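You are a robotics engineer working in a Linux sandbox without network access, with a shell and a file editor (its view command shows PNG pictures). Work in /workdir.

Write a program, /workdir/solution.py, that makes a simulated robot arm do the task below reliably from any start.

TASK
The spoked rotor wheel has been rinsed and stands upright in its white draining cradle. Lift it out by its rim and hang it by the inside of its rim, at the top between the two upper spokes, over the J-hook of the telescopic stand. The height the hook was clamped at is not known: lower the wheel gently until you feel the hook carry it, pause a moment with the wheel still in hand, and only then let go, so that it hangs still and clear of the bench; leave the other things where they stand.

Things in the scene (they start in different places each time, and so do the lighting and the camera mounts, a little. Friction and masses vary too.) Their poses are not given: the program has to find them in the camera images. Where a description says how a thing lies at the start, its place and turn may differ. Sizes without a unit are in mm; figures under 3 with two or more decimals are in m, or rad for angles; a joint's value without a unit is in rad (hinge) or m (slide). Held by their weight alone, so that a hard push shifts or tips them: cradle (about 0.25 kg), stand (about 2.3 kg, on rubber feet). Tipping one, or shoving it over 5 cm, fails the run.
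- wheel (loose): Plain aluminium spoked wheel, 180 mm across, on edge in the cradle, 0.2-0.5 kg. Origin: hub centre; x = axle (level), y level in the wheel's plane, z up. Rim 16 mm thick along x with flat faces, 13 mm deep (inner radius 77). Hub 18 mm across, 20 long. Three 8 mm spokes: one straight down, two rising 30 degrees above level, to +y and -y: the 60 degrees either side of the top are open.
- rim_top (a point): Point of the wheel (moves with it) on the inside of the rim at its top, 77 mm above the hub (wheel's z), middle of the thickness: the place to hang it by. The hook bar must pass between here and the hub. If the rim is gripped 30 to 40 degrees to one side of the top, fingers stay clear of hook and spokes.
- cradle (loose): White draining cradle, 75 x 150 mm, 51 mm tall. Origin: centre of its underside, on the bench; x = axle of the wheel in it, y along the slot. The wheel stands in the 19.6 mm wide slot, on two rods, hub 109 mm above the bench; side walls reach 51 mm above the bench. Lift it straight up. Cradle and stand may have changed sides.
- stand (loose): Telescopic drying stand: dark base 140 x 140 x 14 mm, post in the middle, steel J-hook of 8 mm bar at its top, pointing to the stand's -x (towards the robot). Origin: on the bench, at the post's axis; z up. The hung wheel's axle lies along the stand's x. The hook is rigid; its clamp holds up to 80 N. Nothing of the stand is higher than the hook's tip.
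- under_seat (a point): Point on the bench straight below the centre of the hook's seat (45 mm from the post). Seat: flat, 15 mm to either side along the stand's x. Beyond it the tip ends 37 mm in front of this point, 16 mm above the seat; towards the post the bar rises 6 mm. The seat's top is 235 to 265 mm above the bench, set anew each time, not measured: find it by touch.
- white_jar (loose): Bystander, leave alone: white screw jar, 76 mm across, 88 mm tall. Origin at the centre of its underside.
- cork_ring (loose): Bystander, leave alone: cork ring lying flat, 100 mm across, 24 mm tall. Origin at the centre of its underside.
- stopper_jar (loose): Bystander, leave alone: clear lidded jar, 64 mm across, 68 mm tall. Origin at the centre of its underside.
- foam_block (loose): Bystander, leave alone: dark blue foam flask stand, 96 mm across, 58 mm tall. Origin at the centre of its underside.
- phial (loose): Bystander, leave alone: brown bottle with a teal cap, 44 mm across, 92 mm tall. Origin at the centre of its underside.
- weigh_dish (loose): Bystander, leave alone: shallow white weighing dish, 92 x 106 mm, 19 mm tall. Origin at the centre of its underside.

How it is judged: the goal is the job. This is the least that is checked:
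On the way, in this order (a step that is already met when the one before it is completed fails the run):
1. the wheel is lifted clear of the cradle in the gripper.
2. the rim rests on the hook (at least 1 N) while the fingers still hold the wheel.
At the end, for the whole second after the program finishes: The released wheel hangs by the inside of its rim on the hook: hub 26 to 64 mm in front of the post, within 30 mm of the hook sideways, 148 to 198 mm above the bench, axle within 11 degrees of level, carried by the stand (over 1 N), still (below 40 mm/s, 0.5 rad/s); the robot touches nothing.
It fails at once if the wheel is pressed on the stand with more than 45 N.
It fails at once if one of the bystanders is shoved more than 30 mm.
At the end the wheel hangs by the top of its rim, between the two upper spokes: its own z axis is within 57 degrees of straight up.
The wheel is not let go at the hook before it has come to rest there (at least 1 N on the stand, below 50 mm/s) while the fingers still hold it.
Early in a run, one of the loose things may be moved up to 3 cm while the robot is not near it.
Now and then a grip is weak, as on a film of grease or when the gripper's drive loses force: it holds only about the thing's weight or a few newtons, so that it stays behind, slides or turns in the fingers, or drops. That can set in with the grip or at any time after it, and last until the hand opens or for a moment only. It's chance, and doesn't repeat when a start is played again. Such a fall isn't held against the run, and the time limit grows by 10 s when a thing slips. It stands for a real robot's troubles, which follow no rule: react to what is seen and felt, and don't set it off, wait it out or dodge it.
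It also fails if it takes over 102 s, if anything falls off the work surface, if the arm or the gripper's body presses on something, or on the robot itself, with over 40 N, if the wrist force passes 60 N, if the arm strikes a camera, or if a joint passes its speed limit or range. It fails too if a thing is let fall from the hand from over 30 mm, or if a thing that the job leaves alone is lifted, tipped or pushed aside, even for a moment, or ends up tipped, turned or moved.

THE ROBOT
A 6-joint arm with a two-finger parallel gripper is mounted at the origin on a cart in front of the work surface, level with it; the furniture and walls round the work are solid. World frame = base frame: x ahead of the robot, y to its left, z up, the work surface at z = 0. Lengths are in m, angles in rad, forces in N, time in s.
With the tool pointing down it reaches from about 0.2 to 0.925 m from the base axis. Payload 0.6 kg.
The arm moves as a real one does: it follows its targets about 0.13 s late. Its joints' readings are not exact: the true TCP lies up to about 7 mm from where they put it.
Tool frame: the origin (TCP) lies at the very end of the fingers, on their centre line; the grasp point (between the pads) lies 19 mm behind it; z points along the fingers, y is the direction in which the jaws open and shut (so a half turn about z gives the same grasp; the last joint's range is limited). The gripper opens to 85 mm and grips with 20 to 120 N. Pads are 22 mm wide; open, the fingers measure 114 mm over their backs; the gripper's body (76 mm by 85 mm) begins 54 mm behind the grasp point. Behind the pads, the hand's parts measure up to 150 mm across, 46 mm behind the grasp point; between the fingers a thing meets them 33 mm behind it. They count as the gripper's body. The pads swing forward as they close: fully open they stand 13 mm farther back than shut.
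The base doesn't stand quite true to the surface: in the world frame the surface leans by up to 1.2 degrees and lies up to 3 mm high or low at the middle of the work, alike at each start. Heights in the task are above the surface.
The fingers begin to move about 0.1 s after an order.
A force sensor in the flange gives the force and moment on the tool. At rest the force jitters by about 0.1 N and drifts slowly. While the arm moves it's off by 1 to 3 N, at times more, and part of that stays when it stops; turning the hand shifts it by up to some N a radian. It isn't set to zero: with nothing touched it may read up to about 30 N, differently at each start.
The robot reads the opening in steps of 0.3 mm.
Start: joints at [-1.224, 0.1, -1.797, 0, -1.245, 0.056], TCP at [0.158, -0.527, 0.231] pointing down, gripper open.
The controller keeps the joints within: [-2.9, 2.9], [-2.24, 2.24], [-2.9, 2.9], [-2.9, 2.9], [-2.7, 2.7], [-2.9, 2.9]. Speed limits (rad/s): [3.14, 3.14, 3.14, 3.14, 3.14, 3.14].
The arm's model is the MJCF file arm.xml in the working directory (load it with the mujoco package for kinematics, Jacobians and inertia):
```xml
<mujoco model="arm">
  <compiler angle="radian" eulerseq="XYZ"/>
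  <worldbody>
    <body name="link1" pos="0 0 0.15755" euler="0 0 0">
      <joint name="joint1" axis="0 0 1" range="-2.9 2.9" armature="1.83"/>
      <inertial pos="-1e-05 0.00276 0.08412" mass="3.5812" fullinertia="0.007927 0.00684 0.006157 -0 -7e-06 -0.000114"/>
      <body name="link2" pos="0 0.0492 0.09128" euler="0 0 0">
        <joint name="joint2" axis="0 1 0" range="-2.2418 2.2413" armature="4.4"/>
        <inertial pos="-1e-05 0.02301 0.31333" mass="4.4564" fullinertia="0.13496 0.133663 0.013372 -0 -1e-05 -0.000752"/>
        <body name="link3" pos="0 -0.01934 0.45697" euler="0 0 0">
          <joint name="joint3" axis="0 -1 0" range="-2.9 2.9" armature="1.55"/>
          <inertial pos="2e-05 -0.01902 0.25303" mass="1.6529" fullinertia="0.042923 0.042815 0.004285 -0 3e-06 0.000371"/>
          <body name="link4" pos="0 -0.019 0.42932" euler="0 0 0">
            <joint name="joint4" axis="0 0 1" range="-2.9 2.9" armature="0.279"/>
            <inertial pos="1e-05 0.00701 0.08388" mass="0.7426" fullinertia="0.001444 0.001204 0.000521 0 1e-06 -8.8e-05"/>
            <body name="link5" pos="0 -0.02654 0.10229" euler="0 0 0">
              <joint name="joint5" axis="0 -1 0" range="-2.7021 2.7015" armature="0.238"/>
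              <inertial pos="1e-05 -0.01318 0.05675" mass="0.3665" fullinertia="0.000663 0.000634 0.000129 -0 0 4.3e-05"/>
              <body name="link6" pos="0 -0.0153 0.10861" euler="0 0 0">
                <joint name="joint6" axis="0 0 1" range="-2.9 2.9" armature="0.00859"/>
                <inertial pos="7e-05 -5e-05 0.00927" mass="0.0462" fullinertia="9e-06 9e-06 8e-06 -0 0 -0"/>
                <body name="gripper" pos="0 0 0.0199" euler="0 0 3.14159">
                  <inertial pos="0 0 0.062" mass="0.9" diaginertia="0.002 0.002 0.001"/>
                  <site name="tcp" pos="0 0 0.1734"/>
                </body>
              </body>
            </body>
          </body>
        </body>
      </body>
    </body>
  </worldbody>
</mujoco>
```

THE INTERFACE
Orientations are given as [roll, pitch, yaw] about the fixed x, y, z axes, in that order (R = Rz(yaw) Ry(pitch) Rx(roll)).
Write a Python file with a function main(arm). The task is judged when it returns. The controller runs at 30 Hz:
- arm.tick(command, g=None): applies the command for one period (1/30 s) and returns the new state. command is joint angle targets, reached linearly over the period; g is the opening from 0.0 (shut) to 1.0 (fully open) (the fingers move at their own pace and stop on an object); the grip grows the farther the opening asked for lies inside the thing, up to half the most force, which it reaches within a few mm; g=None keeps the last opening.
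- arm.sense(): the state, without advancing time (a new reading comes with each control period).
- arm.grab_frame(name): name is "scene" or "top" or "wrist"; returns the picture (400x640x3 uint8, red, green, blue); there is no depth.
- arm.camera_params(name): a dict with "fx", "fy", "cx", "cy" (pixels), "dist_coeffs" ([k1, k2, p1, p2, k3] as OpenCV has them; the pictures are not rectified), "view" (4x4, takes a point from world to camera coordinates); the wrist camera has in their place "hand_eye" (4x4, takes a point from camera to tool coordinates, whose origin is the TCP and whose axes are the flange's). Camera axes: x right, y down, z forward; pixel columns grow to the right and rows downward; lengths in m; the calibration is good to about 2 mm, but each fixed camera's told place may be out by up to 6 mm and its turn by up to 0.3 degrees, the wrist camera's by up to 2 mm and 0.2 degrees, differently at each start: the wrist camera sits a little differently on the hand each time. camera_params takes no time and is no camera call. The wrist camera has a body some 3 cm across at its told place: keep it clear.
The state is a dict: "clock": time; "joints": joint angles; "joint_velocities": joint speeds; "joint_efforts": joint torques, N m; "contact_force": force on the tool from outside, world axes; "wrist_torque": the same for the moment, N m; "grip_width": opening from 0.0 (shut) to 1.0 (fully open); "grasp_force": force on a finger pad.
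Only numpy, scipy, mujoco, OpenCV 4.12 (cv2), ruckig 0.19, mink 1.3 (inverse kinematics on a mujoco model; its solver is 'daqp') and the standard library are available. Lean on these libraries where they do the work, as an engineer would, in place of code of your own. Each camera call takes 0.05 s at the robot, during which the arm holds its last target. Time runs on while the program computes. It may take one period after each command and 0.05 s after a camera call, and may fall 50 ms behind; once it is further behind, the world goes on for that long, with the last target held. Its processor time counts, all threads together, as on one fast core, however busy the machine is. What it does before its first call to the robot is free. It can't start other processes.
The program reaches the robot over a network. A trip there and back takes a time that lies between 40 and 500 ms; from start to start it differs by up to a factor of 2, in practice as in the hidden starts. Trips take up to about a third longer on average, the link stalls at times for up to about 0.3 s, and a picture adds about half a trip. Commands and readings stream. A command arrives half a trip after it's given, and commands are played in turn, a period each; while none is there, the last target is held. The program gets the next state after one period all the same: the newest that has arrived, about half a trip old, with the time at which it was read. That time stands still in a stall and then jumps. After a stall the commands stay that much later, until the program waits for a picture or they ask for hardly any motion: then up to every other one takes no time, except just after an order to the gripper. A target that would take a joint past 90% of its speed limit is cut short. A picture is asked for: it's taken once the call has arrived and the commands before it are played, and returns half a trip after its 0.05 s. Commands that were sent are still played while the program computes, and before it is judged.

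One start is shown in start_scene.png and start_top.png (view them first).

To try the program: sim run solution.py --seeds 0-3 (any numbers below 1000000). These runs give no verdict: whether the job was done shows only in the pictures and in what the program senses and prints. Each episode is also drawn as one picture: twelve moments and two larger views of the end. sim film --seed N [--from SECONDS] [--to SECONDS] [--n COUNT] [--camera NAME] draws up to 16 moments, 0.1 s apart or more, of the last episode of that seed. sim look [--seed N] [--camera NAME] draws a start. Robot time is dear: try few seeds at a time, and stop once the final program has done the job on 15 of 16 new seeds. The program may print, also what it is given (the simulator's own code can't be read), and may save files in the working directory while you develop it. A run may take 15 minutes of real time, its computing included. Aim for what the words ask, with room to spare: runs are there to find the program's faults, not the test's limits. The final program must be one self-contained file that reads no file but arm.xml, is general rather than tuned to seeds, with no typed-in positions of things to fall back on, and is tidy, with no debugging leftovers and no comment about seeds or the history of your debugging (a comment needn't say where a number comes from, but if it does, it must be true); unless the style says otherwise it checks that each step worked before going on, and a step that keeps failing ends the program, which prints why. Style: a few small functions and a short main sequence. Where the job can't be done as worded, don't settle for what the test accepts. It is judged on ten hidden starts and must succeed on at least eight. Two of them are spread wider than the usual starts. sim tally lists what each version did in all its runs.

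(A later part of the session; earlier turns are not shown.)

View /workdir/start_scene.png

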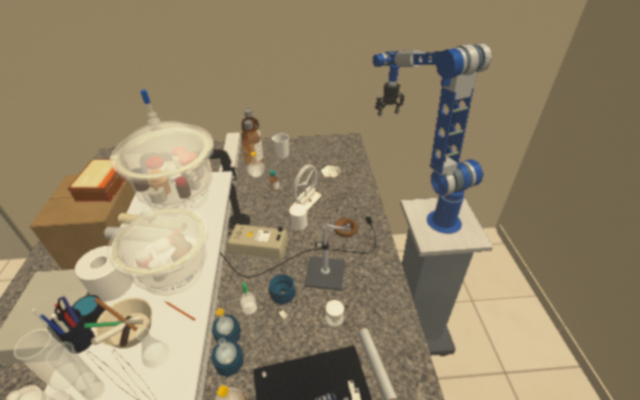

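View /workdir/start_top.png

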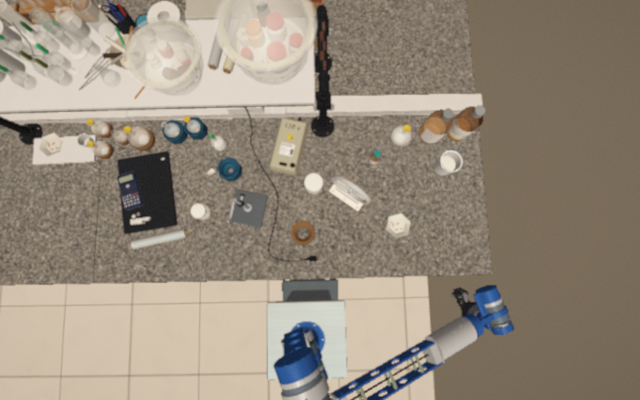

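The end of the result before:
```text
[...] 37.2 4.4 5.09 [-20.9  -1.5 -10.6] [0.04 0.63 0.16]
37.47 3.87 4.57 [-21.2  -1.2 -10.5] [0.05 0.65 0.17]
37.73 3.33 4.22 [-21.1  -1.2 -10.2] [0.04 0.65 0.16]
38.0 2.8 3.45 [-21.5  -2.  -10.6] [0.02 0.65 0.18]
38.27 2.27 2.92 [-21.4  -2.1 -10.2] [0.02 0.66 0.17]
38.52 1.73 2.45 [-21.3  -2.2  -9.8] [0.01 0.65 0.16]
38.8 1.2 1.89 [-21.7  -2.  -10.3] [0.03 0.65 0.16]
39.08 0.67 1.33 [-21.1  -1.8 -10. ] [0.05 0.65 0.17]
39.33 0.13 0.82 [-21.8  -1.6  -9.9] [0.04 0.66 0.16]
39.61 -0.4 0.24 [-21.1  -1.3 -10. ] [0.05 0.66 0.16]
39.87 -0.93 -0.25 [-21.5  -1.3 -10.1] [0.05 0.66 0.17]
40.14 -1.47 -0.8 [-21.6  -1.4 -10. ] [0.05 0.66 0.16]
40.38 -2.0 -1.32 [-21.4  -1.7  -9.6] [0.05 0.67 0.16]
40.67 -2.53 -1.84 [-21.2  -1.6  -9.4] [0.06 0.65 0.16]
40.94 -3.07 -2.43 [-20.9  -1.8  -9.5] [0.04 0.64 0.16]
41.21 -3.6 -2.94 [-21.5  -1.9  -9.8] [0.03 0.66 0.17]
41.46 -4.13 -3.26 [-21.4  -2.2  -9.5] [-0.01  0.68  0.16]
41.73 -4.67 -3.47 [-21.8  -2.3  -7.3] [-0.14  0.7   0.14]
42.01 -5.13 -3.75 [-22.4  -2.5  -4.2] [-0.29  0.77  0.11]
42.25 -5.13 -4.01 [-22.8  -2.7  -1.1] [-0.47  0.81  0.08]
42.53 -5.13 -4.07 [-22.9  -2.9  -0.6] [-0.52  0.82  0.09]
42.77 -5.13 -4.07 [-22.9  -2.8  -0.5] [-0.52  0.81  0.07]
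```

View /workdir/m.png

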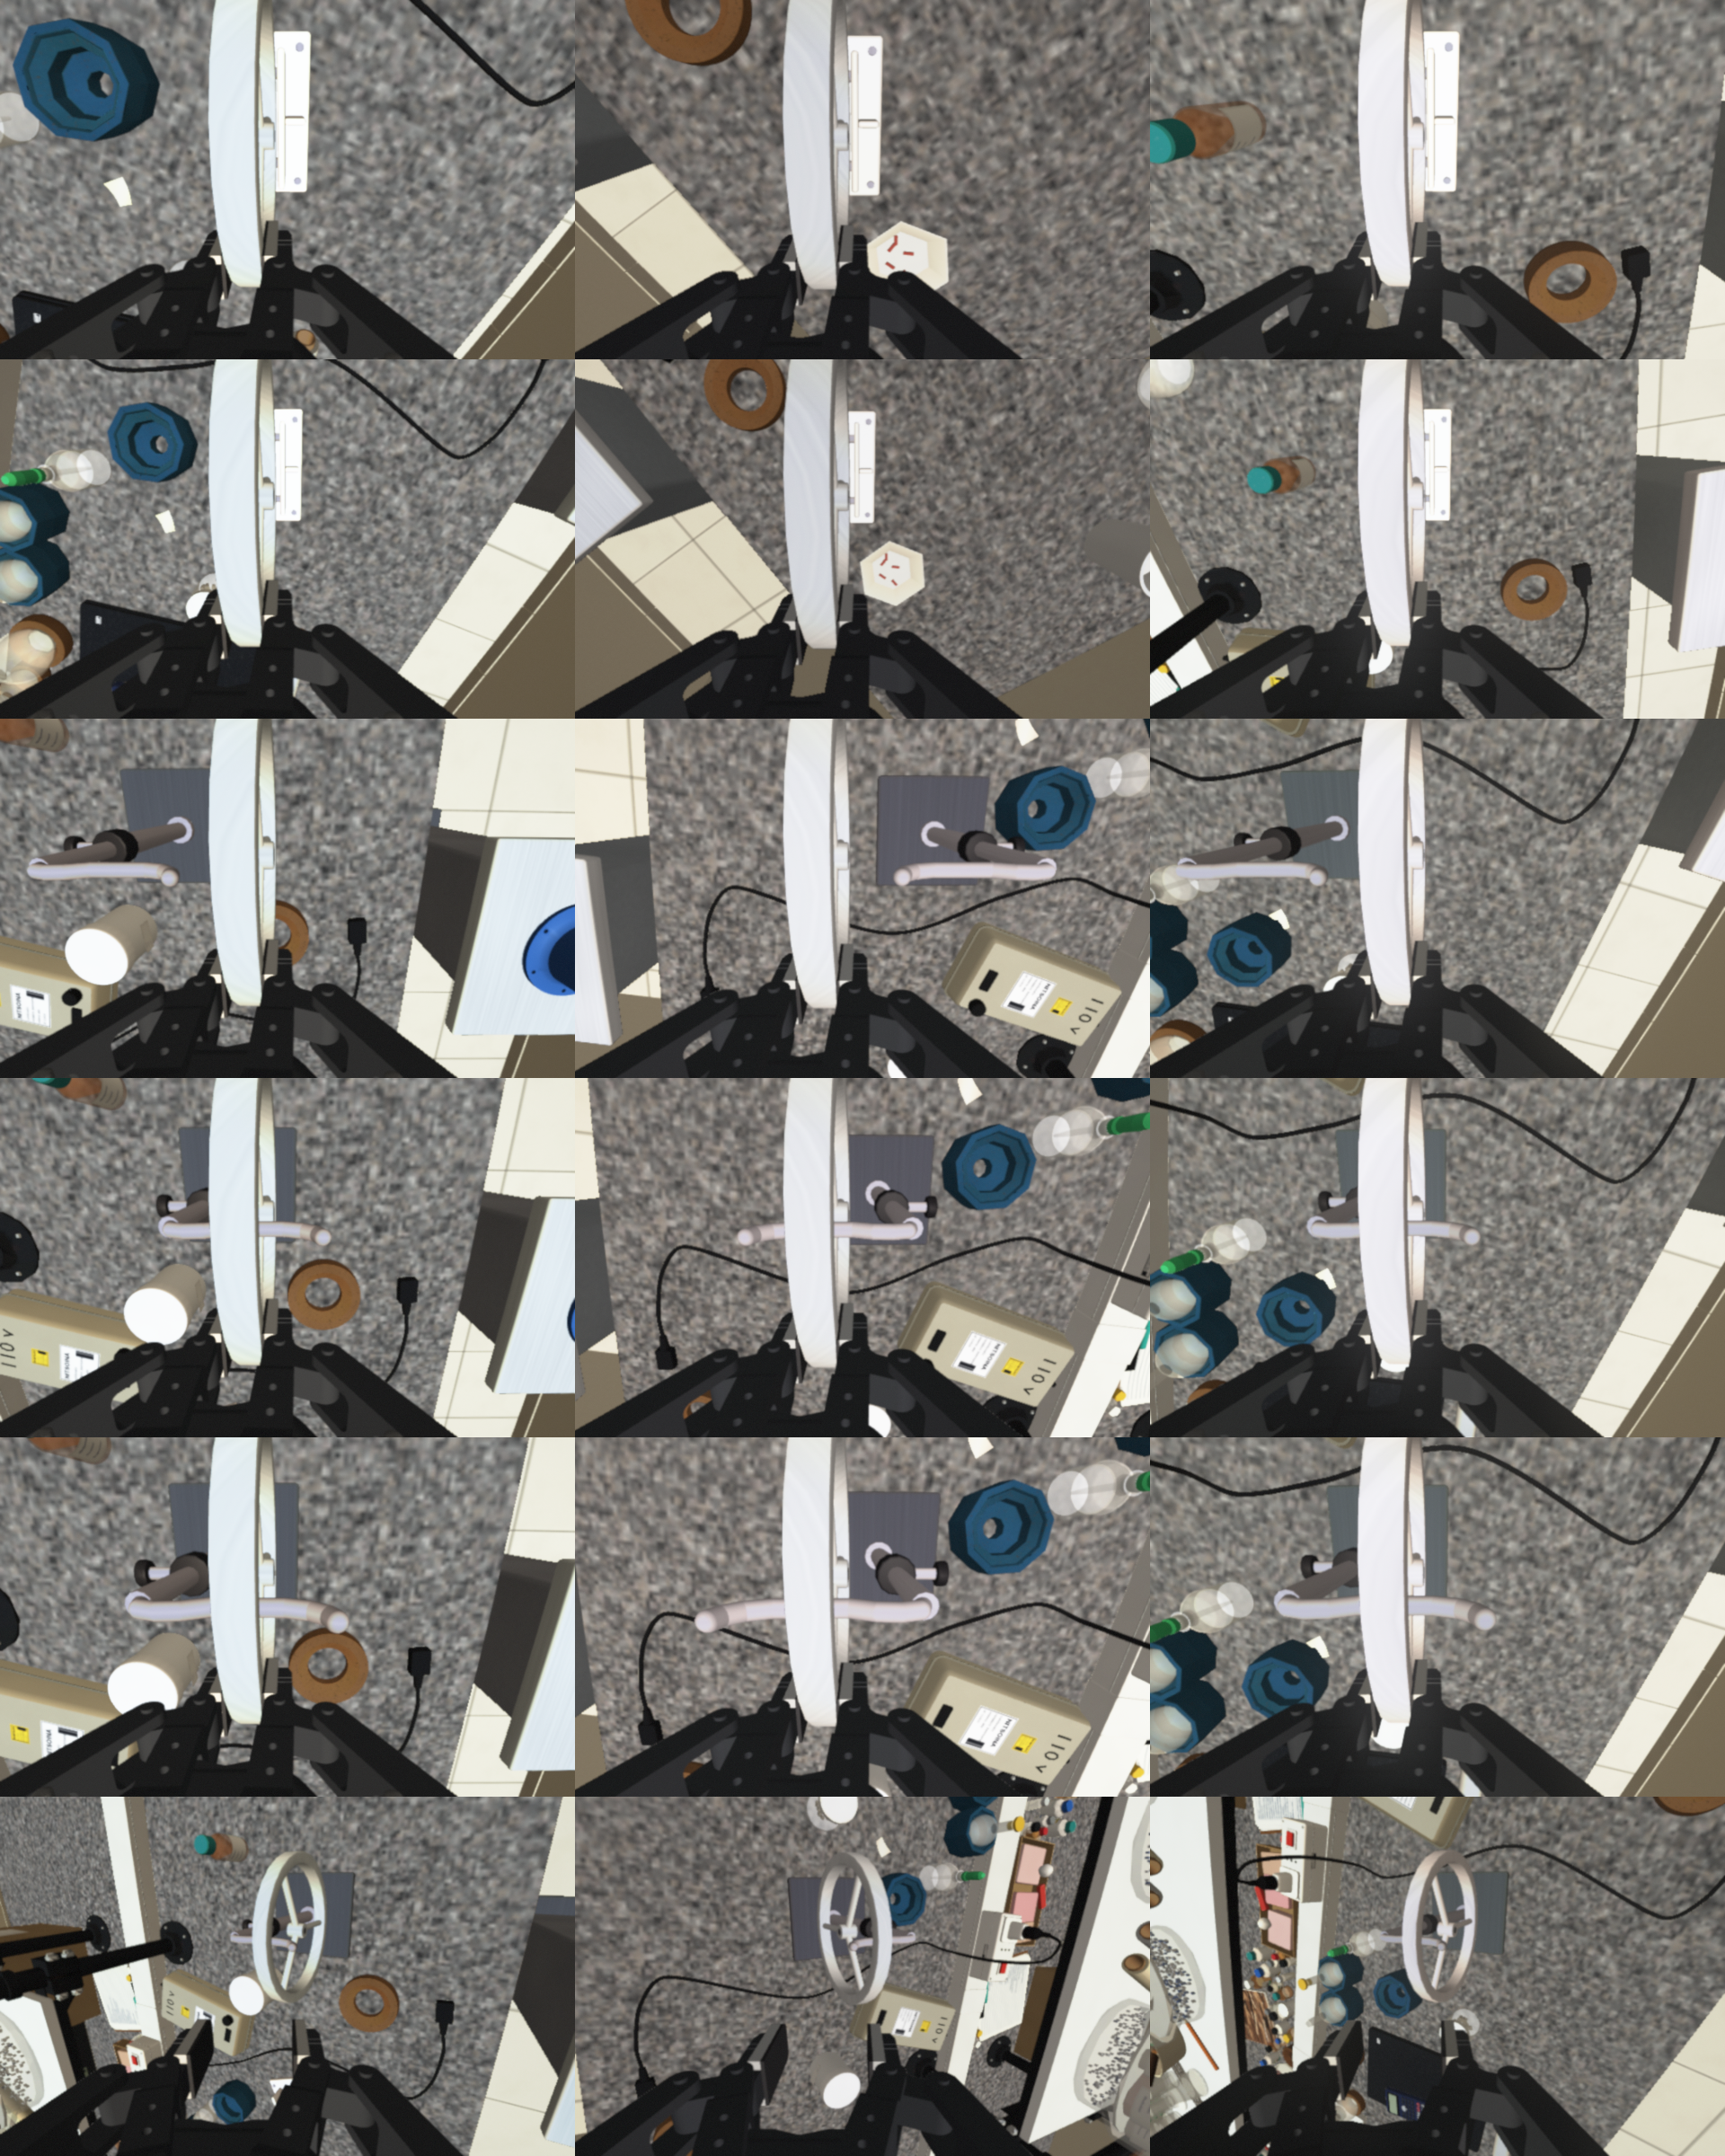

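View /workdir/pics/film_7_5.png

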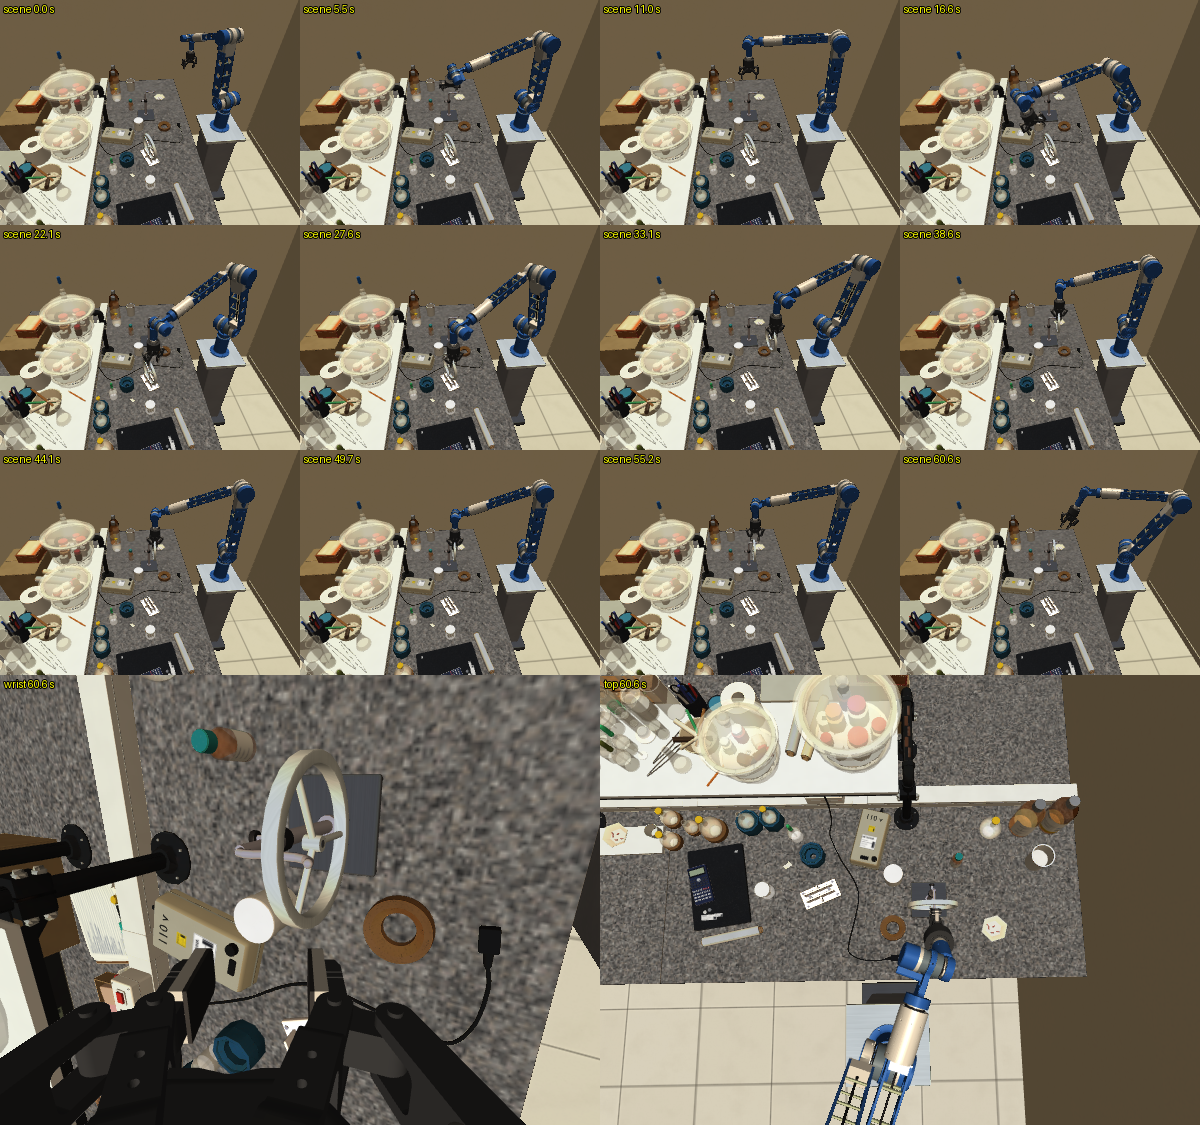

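```bash
cd /workdir; cat > solution.py <<'E'
"""Lift the spoked wheel out of its cradle and hang it on the stand's J-hook.

The top camera finds cradle and stand roughly, outlines fitted to wrist pictures
give the exact poses, and the seat of the hook is found by touch.
Poses are 4x4 matrices; lengths are in m, angles in rad, forces in N.
"""
from itertools import product

import cv2
import mink
import mujoco
import numpy as np
from ruckig import InputParameter, Ruckig, Trajectory
from scipy.optimize import least_squares
from scipy.spatial.transform import Rotation

cv2.setNumThreads(1)

DT = 1 / 30
STROKE = 0.085
RIM_IN, RIM_OUT, RIM_HALF = 0.077, 0.090, 0.008
RIM_MID = (RIM_IN + RIM_OUT) / 2
HUB_HEIGHT = 0.109
SEAT = (-0.045, 0, 0.250)        # in the stand's frame, at the middle of its range
HOOK = np.array([[36, 0, 2], [26, 0, 2], [15, 0, -4], [-15, 0, -4], [-26, 0, 1], [-33, 0, 12]]) / 1000
GRIP_ANGLE = np.radians(35)      # from the top of the rim
GRIP_DEPTH = 0.024               # fingertips below the middle of the rim
AJAR = 0.55                      # opening for going on to the rim and off it
TRAVEL_Z = 0.37                  # fingertips pass over everything at this height
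THREAD_GAP = 0.028               # rim above the seat while the hook's tip passes through
TOUCH_FORCE = 3.5
TRIES = 3


class Failed(Exception):
    """A step did not work; the message says why."""


# ---------------------------------------------------------------- geometry

def pose(xyz=(0, 0, 0), rpy=(0, 0, 0)):
    T = np.eye(4)
    T[:3, :3] = Rotation.from_euler("xyz", rpy).as_matrix()
    T[:3, 3] = xyz
    return T


def inv(T):
    return np.linalg.inv(T)


def apply(T, points):
    return np.asarray(points) @ T[:3, :3].T + T[:3, 3]


def unit(v):
    return v / np.maximum(np.linalg.norm(v, axis=-1, keepdims=True), 1e-9)


def angles(T):
    return Rotation.from_matrix(T[:3, :3]).as_euler("xyz")


def level(T):
    return pose(T[:3, 3], (0, 0, angles(T)[2]))


def raised(T, height):
    return pose((0, 0, height)) @ T


def shifts(xs=(0,), ys=(0,), zs=(0,), yaws=(0,)):
    return [pose((x, y, z), (0, 0, yaw)) for x, y, z, yaw in product(xs, ys, zs, yaws)]


def span(half, step):
    return np.arange(-half, half + step / 2, step)


# ---------------------------------------------------------------- outlines
# An outline takes the camera's place in the thing's frame and returns rows of
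# [point, direction of the edge, direction out of the thing].

def edge_rows(points, along, out):
    return np.hstack(np.broadcast_arrays(points, along, out))


def bar_outline(eye, a, b, radius, count):
    axis = np.linspace(a, b, count)
    out = unit(np.cross(b - a, axis - eye))
    return np.vstack([edge_rows(axis + radius * o, unit(b - a), o) for o in (out, -out)])


def plate_outline(eye, half, top, foot):
    rows = []
    for out in np.array([[1, 0, 0], [-1, 0, 0], [0, 1, 0], [0, -1, 0]]):
        along = np.cross(out, [0, 0, 1])
        points = (out + np.linspace(-0.9, 0.9, 16)[:, None] * along) * [*half, 0]
        points[:, 2] = foot if (eye - points[0]) @ out > 0 else top
        rows.append(edge_rows(points, along, out))
    return np.vstack(rows)


def cradle_outline(eye):
    return plate_outline(eye, (0.0375, 0.075), 0.008, 0.008)


def base_outline(eye):
    return plate_outline(eye, (0.07, 0.07), 0.014, 0.004)


def hook_outline(eye):
    """The bar and its round tip; the origin is the middle of the seat's top."""
    rows = [bar_outline(eye, a, b, 0.004, int(np.linalg.norm(b - a) / 0.003)) for a, b in zip(HOOK, HOOK[1:])]
    ray = unit(HOOK[-1] - eye)
    across = unit(np.cross(HOOK[-1] - HOOK[-2], ray))
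    fan = np.linspace(-1, 1, 7)[:, None]
    out = np.cos(fan) * np.cross(ray, across) + np.sin(fan) * across
    return np.vstack(rows + [edge_rows(HOOK[-1] + 0.004 * out, np.cross(out, ray), out)])


def wheel_outline(eye):
    """Hub, spokes and the rim's round faces; its flat faces are as dark as the bench."""
    axle = np.array([1.0, 0, 0])
    turn = np.radians(np.arange(0, 360, 5))
    radial = np.stack([0 * turn, np.sin(turn), np.cos(turn)], 1)
    rows = [bar_outline(eye, -0.009 * axle, 0.009 * axle, 0.009, 6)]
    rows += [bar_outline(eye, 0.016 * d, 0.072 * d, 0.004, 10) for d in radial[12::24] if abs(d @ unit(eye)) < 0.8]
    for face, (radius, sign) in product((axle, -axle), ((RIM_OUT, 1), (RIM_IN, -1))):
        points = radius * radial + RIM_HALF * face
        seen = (sign * (unit(eye - points) * radial).sum(1) > 0.1) & (sign * radial @ unit(eye) > 0.3)
        rows.append(edge_rows(points, np.cross(radial, axle), face)[seen])
    rows = np.vstack(rows)
    rays = rows[:, :3] + 0.001 * rows[:, 6:] + np.arange(0.004, 0.19, 0.003)[:, None, None] * unit(eye - rows[:, :3])
    behind_rim = (abs(rays[..., 0]) < RIM_HALF) & (abs(np.hypot(rays[..., 1], rays[..., 2]) - RIM_MID) < RIM_OUT - RIM_MID)
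    return rows[~behind_rim.any(0)]


def tread_outline(eye):
    """The rim seen edge-on from the hand: both sides of its tread and the two horizons."""
    axle = np.array([1.0, 0, 0])
    turn = np.arctan2(eye[1], eye[2]) + np.linspace(-1, 1, 41) * np.arccos(RIM_OUT / np.hypot(eye[1], eye[2]))
    radial = np.stack([0 * turn, np.sin(turn), np.cos(turn)], 1)
    rows = [edge_rows(RIM_OUT * radial + RIM_HALF * face, np.cross(radial, axle), face)[3:-3] for face in (axle, -axle)]
    rows += [edge_rows(RIM_OUT * d + np.linspace(-0.006, 0.006, 14)[:, None] * axle, axle, d) for d in radial[[0, -1]]]
    return np.vstack(rows)


# ---------------------------------------------------------------- vision

class View:
    """A picture with its camera model; `view` takes world points to the camera."""

    def __init__(self, image, camera, view):
        self.image, self.camera, self.view = image, camera, np.asarray(view)
        self.eye = inv(self.view)[:3, 3]
        colour = cv2.GaussianBlur(image.astype(np.float32), (0, 0), 0.7) + 25
        self.bright = colour.mean(2) / np.median(colour[::4, ::4])
        self.blue = 3 * np.log(colour[..., 2] / colour[..., 0])

    def project(self, points):
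        c, p = self.camera, apply(self.view, points)
        u = p[..., :2] / np.maximum(p[..., 2:], 1e-3)
        r2 = np.minimum((u * u).sum(-1, keepdims=True), 3)
        return u * (1 + r2 * (c["dist_coeffs"][0] + r2 * c["dist_coeffs"][1])) * [c["fx"], c["fy"]] + [c["cx"], c["cy"]]

    def steps(self, outline, T, offsets, rows=None):
        """Across each edge in the picture, how much brighter (the base: bluer) the inside is."""
        rows = outline(apply(inv(T), self.eye)) if rows is None else rows
        uv, ahead, outside = (self.project(apply(T, rows[:, :3] + 1e-3 * d)) for d in (0, rows[:, 3:6], rows[:, 6:]))
        along = unit(ahead - uv)
        normal = along[:, ::-1] * [1, -1]
        normal *= np.sign(((outside - uv) * normal).sum(1, keepdims=True))
        plane = self.blue if outline is base_outline else self.bright
        step = 0
        for k, t in product((-1, 1), (-2, 0, 2)):
            at = uv[:, None] + (offsets[:, None] + k) * normal[:, None] + t * along[:, None]
            step = step - k / 3 * cv2.remap(plane, at.astype(np.float32), None, cv2.INTER_LINEAR, None, cv2.BORDER_REPLICATE)
        framed = ((uv > 3) & (uv < np.array(plane.shape[::-1]) - 4)).all(1)
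        return rows[framed, :3], uv[framed], normal[framed], step[framed]


def search(views, outline, guesses):
    """The guess whose outline lies on the strongest edges."""
    rigid = outline is not tread_outline
    rows = [outline(apply(inv(guesses[len(guesses) // 2]), v.eye)) if rigid else None for v in views]
    return max(guesses, key=lambda T: sum(np.tanh(v.steps(outline, T, np.zeros(1), r)[3] / 0.2).sum()
                                          for v, r in zip(views, rows)))


def match_edges(view, outline, T, reach):
    """Outline points, the edge pixels found for them, their normals, and weights (0: none found)."""
    offsets = span(reach, 0.25)
    points, uv, normal, step = view.steps(outline, T, offsets)
    best, strength = step.argmax(1), step.max(1)
    found = (strength > 0.07) & (best > 0) & (best < len(offsets) - 1)
    return points, uv + offsets[best, None] * normal, normal, found * np.minimum(strength / 0.25, 1)


def fit(views, outline, guess, slack, reaches=(8, 5, 3, 2, 2)):
    """Refine a pose within about `slack` (xyz, rpy); also gives the worst view's share of matched edges."""
    def place(x):
        return guess @ pose(*np.split(x * slack, 2))

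    def misses(x):
        T = place(x)
        return [((v.project(apply(T, p)) - uv) * n).sum(1) for v, (p, uv, n, _) in zip(views, matches)]

    def residuals(x):
        r = np.concatenate([miss * m[3] for miss, m in zip(misses(x), matches)])
        return np.r_[np.sign(r) * np.sqrt(np.log1p(r * r)), x]

    x = np.zeros(6)
    for reach in reaches:
        matches = [match_edges(v, outline, place(x), reach) for v in views]
        x = least_squares(residuals, x, max_nfev=6).x
    return place(x), min(((abs(miss) < 1.2) & (m[3] > 0.5)).sum() / max(len(miss), 20) for miss, m in zip(misses(x), matches))


def white(colour):
    return np.clip((colour.mean(2) - 0.2) / 0.2, 0, 1)


def slate(colour):
    blue = cv2.GaussianBlur(colour[..., 2] - colour[..., 0], (0, 0), 0.8)
    return np.clip((blue - 0.04) / 0.06, 0, 1) * (blue < 0.5) * (abs(colour.mean(2) + 0.25) < 0.55)


def find_rectangle(view, name, shade, size, height, max_yaw):
    """Rough pose of the rectangle on the bench that stands out most in the given shade."""
    cell = 0.005
    x, y = np.meshgrid(np.arange(0.27, 0.84, cell), span(0.6, cell), indexing="ij")
    uv = view.project(np.dstack([x, y, np.full_like(x, height)])).astype(np.float32)
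    colour = np.log(cv2.remap(view.image, uv, None, cv2.INTER_LINEAR).astype(np.float32) + 5)
    mask = shade(colour - np.median(colour, (0, 1))).astype(np.float32)
    a, b = np.meshgrid(span(0.13, cell), span(0.13, cell), indexing="ij")
    found = []
    for yaw in span(max_yaw, 0.07):
        c, s = np.cos(yaw), np.sin(yaw)
        outside = np.maximum(abs(c * a + s * b) - size[0] / 2, abs(c * b - s * a) - size[1] / 2)
        inner, border = outside < 0, (outside >= 0) & (outside < 0.025)
        score = cv2.filter2D(mask, -1, inner / inner.sum() - border / border.sum(), borderType=cv2.BORDER_REPLICATE)
        found.append((score.max(), x.flat[score.argmax()], y.flat[score.argmax()], yaw))
    score, x, y, yaw = max(found)
    if score < 0.4:
        raise Failed(f"the {name} is not in the top camera's picture")
    return pose((x, y, 0), (0, 0, yaw))


# ---------------------------------------------------------------- robot

def profile(start, goal, speed, accel):
    """A smooth move from rest to rest, one point for each period."""
    n = len(start)
    request, path = InputParameter(n), Trajectory(n)
    request.current_position, request.target_position = list(start), list(goal)
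    request.max_velocity, request.max_acceleration, request.max_jerk = [speed] * n, [accel] * n, [6 * accel] * n
    Ruckig(n).calculate(request, path)
    return [np.array(path.at_time(min(t, path.duration))[0]) for t in np.arange(DT, path.duration + DT, DT)]


class Robot:
    def __init__(self, arm):
        model = mujoco.MjModel.from_xml_path("arm.xml")
        self.config, self.limits = mink.Configuration(model), [mink.ConfigurationLimit(model)]
        self.task = mink.FrameTask("tcp", "site", position_cost=1.0, orientation_cost=0.3)
        self.arm, self.state = arm, arm.sense()
        self.cameras = {name: arm.camera_params(name) for name in ("top", "wrist")}
        self.hand_eye = np.asarray(self.cameras["wrist"]["hand_eye"])
        self.q = np.array(self.state["joints"])
        self.side = 1            # the wrist camera lies to this side (y) of the fingers

    def tcp(self, q=None):
        self.config.update(self.state["joints"] if q is None else q)
        return self.config.get_transform_frame_to_world("tcp", "site").as_matrix()

    def solve(self, T):
        self.config.update(self.q)
        self.task.set_target(mink.SE3.from_matrix(T))
        for _ in range(60):
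            if np.linalg.norm(self.task.compute_error(self.config)) < 2e-5:
                return self.config.q.copy()
            v = mink.solve_ik(self.config, [self.task], 1.0, "daqp", damping=1e-5, limits=self.limits)
            self.config.integrate_inplace(v * 0.3 / max(0.3, abs(v).max()), 1.0)
        raise Failed(f"the hand cannot reach {T[:3, 3].round(3)}")

    def tick(self, q):
        self.q, self.state = q, self.arm.tick(q)

    def wait(self, seconds):
        for _ in range(round(seconds / DT)):
            self.tick(self.q)

    def wait_until(self, done, what):
        for _ in range(120):
            if done(self.state):
                return
            self.tick(self.q)
        raise Failed(f"timed out waiting for {what}")

    def settle(self):
        self.wait_until(lambda s: abs(s["joints"] - self.q).max() < 0.004 and abs(s["joint_velocities"]).max() < 0.01,
                        "the arm to stop")

    def open(self, opening):
        self.state = self.arm.tick(self.q, opening)
        self.wait_until(lambda s: abs(s["grip_width"] - opening) < 0.03, "the fingers to open")

    def close(self):
        self.state = self.arm.tick(self.q, 0.0)
        self.wait_until(lambda s: s["grip_width"] < 0.25, "the fingers to close")
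        self.wait(0.3)

    def holds_rim(self):
        return abs(self.state["grip_width"] * STROKE - 2 * RIM_HALF) < 0.005

    def swing(self, T):
        for q in profile(self.q, self.solve(T), 1.3, 3.0):
            self.tick(q)

    def line(self, T, speed=0.25, corner=None):
        """Move the hand straight to T, or on a curve that rounds the given corner."""
        start = self.tcp(self.q)
        a, b = start[:3, 3], T[:3, 3]
        c = (a + b) / 2 if corner is None else corner
        turn = Rotation.from_matrix(start[:3, :3].T @ T[:3, :3]).as_rotvec()
        length = max(np.linalg.norm(c - a) + np.linalg.norm(b - c), 0.2 * np.linalg.norm(turn), 1e-4)
        for f, in profile([0], [1], speed / length, 0.6 / length):
            step = pose((1 - f) ** 2 * a + 2 * f * (1 - f) * c + f * f * b)
            step[:3, :3] = start[:3, :3] @ Rotation.from_rotvec(f * turn).as_matrix()
            self.tick(self.solve(step))

    def rise(self):
        T = self.tcp(self.q)
        self.line(raised(T, max(TRAVEL_Z - T[2, 3], 0)))

    def look(self, name="wrist"):
        self.wait(0.3)
        image, camera = self.arm.grab_frame(name), self.cameras[name]
        self.state = self.arm.sense()
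        self.settle()
        return View(image, camera, inv(self.tcp() @ self.hand_eye) if name == "wrist" else camera["view"])

    def look_at(self, T, distance, slants):
        """Pictures of T's origin, the hand slanted by each (roll, pitch) and the fingers out of the way."""
        target = apply(self.hand_eye, distance * np.array([0, -0.15, 1]))
        views = []
        for roll, pitch in slants:
            self.swing(T @ pose(rpy=(self.side * roll, pitch, 0)) @ self.downward() @ pose(-target))
            views.append(self.look())
        return views

    def downward(self):
        """The hand pointing down with its jaws along x."""
        return pose(rpy=(np.pi, 0, self.side * np.pi / 2))


# ---------------------------------------------------------------- finding things

def find_roughly(robot):
    view = robot.look("top")
    cradle = find_rectangle(view, "cradle", white, (0.085, 0.155), 0.04, 1.47)
    stand = find_rectangle(view, "stand", slate, (0.14, 0.14), 0.014, 0.77)
    twist = sum(np.arctan2(T[1, 3], T[0, 3]) - angles(T)[2] for T in (cradle, stand))
    robot.side = 1 if twist > 0 else -1      # keeps the last joint away from its limits
    return cradle, stand


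def find_plate(views, outline, guess):
    """The cradle's or the stand's foot plate, which may have been moved since the guess."""
    guess = search(views[-1:], outline, [guess @ T for T in shifts(span(0.056, 0.004), span(0.056, 0.004))])
    guess = search(views[-1:], outline, [guess @ T for T in shifts(span(0.006, 0.003), span(0.006, 0.003), yaws=span(0.16, 0.04))])
    return fit(views, outline, guess, [0.01, 0.01, 0.01, 0.005, 0.005, 0.1])


def find_hook(robot, stand):
    for _ in range(TRIES):
        views = robot.look_at(stand @ pose((-0.04, 0, 0.22)), 0.28, [(0.5, 0), (-0.3, 0), (0, 0)])
        stand, base_match = find_plate(views, base_outline, stand)
        stand = level(stand)
        guesses = [stand @ pose(SEAT) @ T for T in shifts(span(0.008, 0.004), span(0.01, 0.002), span(0.027, 0.003))]
        hook, match = fit(views, hook_outline, search(views, hook_outline, guesses), [0.01] * 3 + [0.003] * 3, (4, 3, 2, 2))
        print(f"hook at {hook[:3, 3].round(4)}, edges matched: base {base_match:.0%}, hook {match:.0%}")
        if min(base_match, match) > 0.3:
            return stand, level(hook)
    raise Failed("the hook could not be made out")


def find_wheel(views, guess):
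    """The upright wheel near the guess, turned about its axle as it stands, or None."""
    slack = [0.01, 0.01, 0.01, 0.1, 0.05, 0.1]
    wheel, _ = fit(views, wheel_outline, guess, slack)
    wheel = search(views, wheel_outline, [level(wheel) @ pose(rpy=(spin, 0, 0)) for spin in span(1.0, 0.04)])
    wheel, match = fit(views, wheel_outline, wheel, slack, (3, 2, 2))
    print(f"wheel at {wheel[:3, 3].round(4)}, turned {angles(wheel)[0]:.2f}, edges matched: {match:.0%}")
    return level(wheel) @ pose(rpy=(angles(wheel)[0], 0, 0)) if match > 0.35 else None


def find_in_cradle(robot, cradle):
    for _ in range(TRIES):
        views = robot.look_at(cradle @ pose((0, 0, 0.12)), 0.32, [(0, -0.45), (0, 0.35)])
        cradle, match = find_plate(views, cradle_outline, cradle)
        cradle = level(cradle)
        wheel = find_wheel(views, raised(cradle, HUB_HEIGHT))
        if wheel is not None and match > 0.4:
            return cradle, wheel
    raise Failed("the wheel is not in its cradle")
E
cat > dev/t3.py <<'E'
import sys,pickle,time,glob;sys.path.insert(0,'.')
from solution import *
np.set_printoptions(precision=4,suppress=True,linewidth=200)
def pp(T): return np.r_[T[:3,3]*1000,np.degrees(angles(T))].round(1)
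mk=lambda d:View(d['image'],d['cam'],d['view'])
for f in sorted(glob.glob('dev/[de]_*.pkl')):
    print(f)
    D=pickle.load(open(f,'rb'));sv=[mk(d) for d in D['sv']];cv=[mk(d) for d in D['cv']]
    if 'd_' in f: sv=[sv[2],sv[1],sv[0]]
    s,c=D['s'],D['c'];t=time.time()
    C,q=find_plate(cv[:2],cradle_outline,pose((c[0]+.02,c[1]-.02,0),(0,0,c[2])));print('cradle',pp(C),q,time.time()-t)
    W=find_wheel(cv[:2],raised(level(C),.109));print(pp(W),time.time()-t)
    B,q=find_plate(sv,base_outline,pose((s[0]-.02,s[1]+.02,0),(0,0,s[2])));print('base',pp(B),q)
    B=level(B);guesses = [B @ pose(SEAT) @ T for T in shifts(span(0.008, 0.004), span(0.01, 0.002), span(0.027, 0.003))]
    K,q= fit(sv, hook_outline, search(sv, hook_outline, guesses), [0.01] * 3 + [0.003] * 3, (4, 3, 2, 2));print('hook',pp(K),q,pp(inv(B)@K),time.time()-t)
    if 'hv' not in D: continue
    print(' old',pp(D['W']),pp(D['K']))
    hv={n:(mk(v),T) for n,v,T in D['hv']}
    G=inv(hv['closed'][1])@W
    W2,q=fit([hv['open'][0]],tread_outline,W,[.003,.003,.003,1e-4,.02,.02]);print('open',pp(inv(W)@W2),q)
    W2,q=fit([hv['closed'][0]],tread_outline,W,[.003,.0003,.0003,1e-4,.02,.02]);print('closed',pp(inv(W)@W2),q)
    G=inv(hv['closed'][1])@W2
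    for n in('closed','lift','high','front','front2','in','low','rest','released'):
        v,T=hv[n];W3,q=fit([v],tread_outline,T@G,[.0002,.01,.01,1e-4,1e-3,1e-3]);print(' ',n,pp(inv(T@G)@W3),round(q,2),pp(inv(K)@W3)[:3],end=' ')
        K2,q=fit([v],hook_outline,K,[.005,.005,.0003,1e-3,1e-3,.003]);print('hook',pp(inv(K)@K2)[:3],round(q,2))
    for n in('final','final2'):
        W4=find_wheel([hv[n][0]],K@pose((0,0,-.077)));print(pp(inv(K)@W4))
E
python dev/t3.py
```

```text
dev/d_500600.pkl
cradle [598.6 264.9 -11.4  -0.1   0.1   3.6] 0.796875 0.4616851806640625
wheel at [0.6001 0.2668 0.0942], turned -0.02, edges matched: 59%
[600.1 266.8  94.2  -1.1   0.    3.8] 0.6896505355834961
base [ 522.7 -219.7   -8.6   -0.2    0.     5.2] 0.421875
hook [ 482.4 -221.4  235.8    0.     0.     5.2] 0.5087719298245614 [-40.3   1.9 244.4   0.    0.    0. ] 2.1076385974884033
dev/d_545550.pkl
cradle [ 541.3 -246.5   -2.9   -0.     0.1  -26.1] 0.8125 0.34592533111572266
wheel at [ 0.5424 -0.2459  0.1032], turned -0.04, edges matched: 61%
[ 542.4 -245.9  103.2   -2.3    0.   -26.2] 0.5250594615936279
base [554.8 273.  -22.1   0.    0.2  16.2] 0.484375
hook [515.4 266.9 242.5   0.    0.   16.1] 0.42105263157894735 [-39.5   5.1 264.6   0.    0.   -0.1] 1.928621530532837
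dev/d_570500.pkl
cradle [ 506.8 -123.7   -1.1   -0.2    0.    22.3] 0.625 0.45836400985717773
wheel at [ 0.508  -0.1222  0.1036], turned 0.00, edges matched: 56%
[ 508.  -122.2  103.6    0.1    0.    22.4] 0.6597557067871094
base [582.3 330.8 -20.4  -0.1   0.2  -2.9] 0.625
hook [542.3 339.1 246.5   0.    0.   -2.9] 0.38596491228070173 [-40.3   6.3 266.9   0.    0.    0. ] 2.124783515930176
dev/e_575580.pkl
cradle [576.9 261.4 -11.9  -0.1   0.   22.9] 0.75 0.5324056148529053
wheel at [0.5783 0.2635 0.0939], turned -0.02, edges matched: 64%
[578.3 263.5  93.9  -1.4   0.   23.1] 0.7931458950042725
base [ 549.5 -165.2  -22.1   -0.    -0.     0.3] 0.5
hook [ 509.8 -164.1  237.4   -0.    -0.     0.3] 0.543859649122807 [-39.8   1.4 259.5  -0.   -0.   -0. ] 2.5790657997131348
 old [578.3 263.7  94.    0.    0.   23. ] [ 510.  -164.3  238.4    0.     0.     0.5]
open [ 1.3  3.1 -3.3 -0.   1.1  0.3] 0.9861111111111112
closed [-2.1  0.5 -0.1  0.   1.8  0.1] 0.6714285714285714
  closed [ 0.3  1.5 -1.7 -0.   0.   0. ] 0.86 [  68.3  428.3 -145.4] hook [0. 0. 0.] 0.0
  lift [ 0.3  1.7 -1.8 -0.   0.   0. ] 0.82 [ 68.1 428.4 -95.5] hook [0. 0. 0.] 0.0
  high [ 0.3  1.7 -1.9 -0.   0.   0. ] 0.83 [ 68.2 428.4 -15.7] hook [0. 0. 0.] 0.0
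  front [ 0.3  1.8 -1.7 -0.   0.   0. ] 0.83 [-91.7   1.8 -18. ] hook [-1.1  0.1 -0.1] 0.79
  front2 [ 0.3  1.7 -1.8  0.   0.   0. ] 0.83 [-71.8   1.4 -48.3] hook [-1.2  0.1 -0.1] 0.56
  in [ 0.3  1.6 -1.7 -0.   0.   0. ] 0.85 [ -1.8   1.6 -48.1] hook [-0.2  0.3 -0. ] 0.33
  low [ 0.3  1.6 -1.8  0.   0.   0. ] 0.83 [ -1.8   1.6 -70.1] hook [-0.3  0.2 -0. ] 0.32
  rest [ 0.3  0.8 -1.3 -0.   0.   0. ] 0.87 [ -0.9   0.5 -83.3] hook [-0.3  0.1 -0.1] 0.35
  released [ 0.8 -0.5  2.2 -0.   0.1 -0. ] 0.81 [ -1.4  -0.3 -82. ] hook [-0.3  0.1 -0.1] 0.32
wheel at [ 0.5129 -0.1631  0.1512], turned -0.01, edges matched: 92%
[  3.1   0.9 -86.2  -0.6   0.   -0. ]
wheel at [ 0.513  -0.1631  0.1516], turned -0.01, edges matched: 91%
[  3.2   0.9 -85.8  -0.6   0.   -0. ]
dev/e_585425.pkl
cradle [ 425.4 -284.5   -0.2   -0.2    0.   -33.6] 0.8125 0.37354063987731934
wheel at [ 0.4266 -0.2833  0.1058], turned -0.02, edges matched: 67%
[ 426.6 -283.3  105.8   -1.1    0.   -33.6] 0.555600643157959
base [605.  258.9 -24.5  -0.1   0.1   8.4] 0.46875
hook [564.6 258.2 246.1  -0.    0.    8.4] 0.543859649122807 [-40.1   5.2 270.6  -0.    0.   -0. ] 1.759692668914795
 old [ 426.6 -283.3  105.9    0.     0.   -33.5] [564.6 258.4 247.2   0.    0.    8.4]
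open [-0.1 -3.7 -2.4  0.   0.4  0.3] 0.9583333333333334
closed [ 1.  -1.   0.2  0.  -1.   0.2] 0.7857142857142857
  closed [-0.3 -1.5 -1.5 -0.  -0.   0. ] 0.85 [-216.4 -518.  -141.8] hook [0. 0. 0.] 0.0
  lift [-0.2 -2.3 -2.  -0.  -0.   0. ] 0.85 [-216.8 -518.3  -92.4] hook [0. 0. 0.] 0.0
  high [-0.2 -1.8 -1.9 -0.  -0.   0. ] 0.85 [-216.5 -518.   -12.3] hook [0. 0. 0.] 0.0
  front [-0.2 -2.  -1.5  0.  -0.   0. ] 0.85 [-89.2  -2.9 -17.3] hook [ 0.3 -0.1 -0.1] 0.84
  front2 [-0.2 -2.  -1.6  0.  -0.   0. ] 0.85 [-69.1  -2.7 -47.5] hook [ 0.1 -0.3 -0.1] 0.79
  in [-0.2 -2.  -1.6 -0.  -0.   0.1] 0.85 [  0.8  -2.7 -47.5] hook [-0.4 -0.2 -0.1] 0.35
  low [-0.2 -2.1 -1.6 -0.  -0.   0.1] 0.85 [  0.8  -2.7 -69.5] hook [-0.6 -0.5 -0.1] 0.26
  rest [-0.2 -0.8 -0.6  0.  -0.   0. ] 0.86 [  1.4  -1.2 -80.9] hook [-0.6 -0.1 -0. ] 0.47
  released [ 0.1 -2.5 -0.4 -0.   0.   0. ] 0.81 [  1.   -3.1 -82.9] hook [-0.7 -0.2 -0.1] 0.42
wheel at [0.5654 0.2561 0.1607], turned -0.03, edges matched: 85%
[  0.5  -2.1 -85.4  -1.7  -0.   -0. ]
wheel at [0.5658 0.2546 0.1611], turned -0.05, edges matched: 86%
[  0.7  -3.8 -85.   -3.1  -0.   -0.1]
dev/e_615530.pkl
cradle [ 536.9 -230.1   -2.6   -0.3    0.    -9.6] 0.75 0.44069552421569824
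wheel at [ 0.5383 -0.2288  0.1029], turned -0.02, edges matched: 64%
[ 538.3 -228.8  102.9   -1.3    0.    -9.7] 0.6843273639678955
base [632.9 241.6 -29.2   0.1   0.1  16.3] 0.453125
hook [594.  231.9 251.6  -0.    0.   16.3] 0.5263157894736842 [-40.    1.7 280.7  -0.    0.   -0. ] 1.9347844123840332
 old [ 538.2 -228.7  102.9    0.     0.    -9.6] [594.1 231.9 252.3   0.    0.   16.3]
open [ 0.7  3.1 -4.3 -0.   0.7  0.4] 0.9861111111111112
closed [-2.5  0.1 -0.5  0.   2.2  0.2] 0.5857142857142857
  closed [ 0.4  1.5 -1.9 -0.   0.   0. ] 0.84 [-184.  -424.2 -151.2] hook [-0. -0.  0.] 0.0
  lift [ 0.4  1.5 -1.8 -0.   0.   0. ] 0.82 [-184.1 -424.2 -101.1] hook [-0. -0.  0.] 0.0
  high [ 0.4  1.5 -1.7  0.   0.   0. ] 0.77 [-184.2 -424.2  -21.3] hook [-0. -0.  0.] 0.0
  front [ 0.4  1.7 -1.7  0.   0.   0. ] 0.79 [-92.2   1.3 -18.5] hook [-0.5  0.3 -0.1] 0.68
  front2 [ 0.4  1.5 -1.8 -0.   0.   0. ] 0.8 [-72.1   1.4 -48.8] hook [-0.7 -0.1 -0.1] 0.46
  in [ 0.3  2.3 -1.2  0.   0.   0. ] 0.53 [ -2.3   2.2 -48.1] hook [-0.   0.4 -0. ] 0.33
  low [ 0.3  2.2 -1.1 -0.   0.   0. ] 0.5 [ -2.2   2.1 -70. ] hook [ 0.   0.2 -0. ] 0.37
  rest [ 0.3  2.1 -1.   0.   0.   0. ] 0.58 [ -1.8   1.9 -81.9] hook [ 0.1  0.2 -0. ] 0.37
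  released [ 0.6  0.4  0.7 -0.   0.1  0. ] 0.69 [ -1.8   0.4 -82.2] hook [-0.   0.2 -0. ] 0.3
wheel at [0.596  0.2326 0.1663], turned -0.03, edges matched: 91%
[  2.2   0.1 -85.3  -1.6  -0.   -0.2]
wheel at [0.5962 0.2327 0.1663], turned -0.03, edges matched: 89%
[  2.4   0.2 -85.3  -1.7  -0.   -0.2]
```

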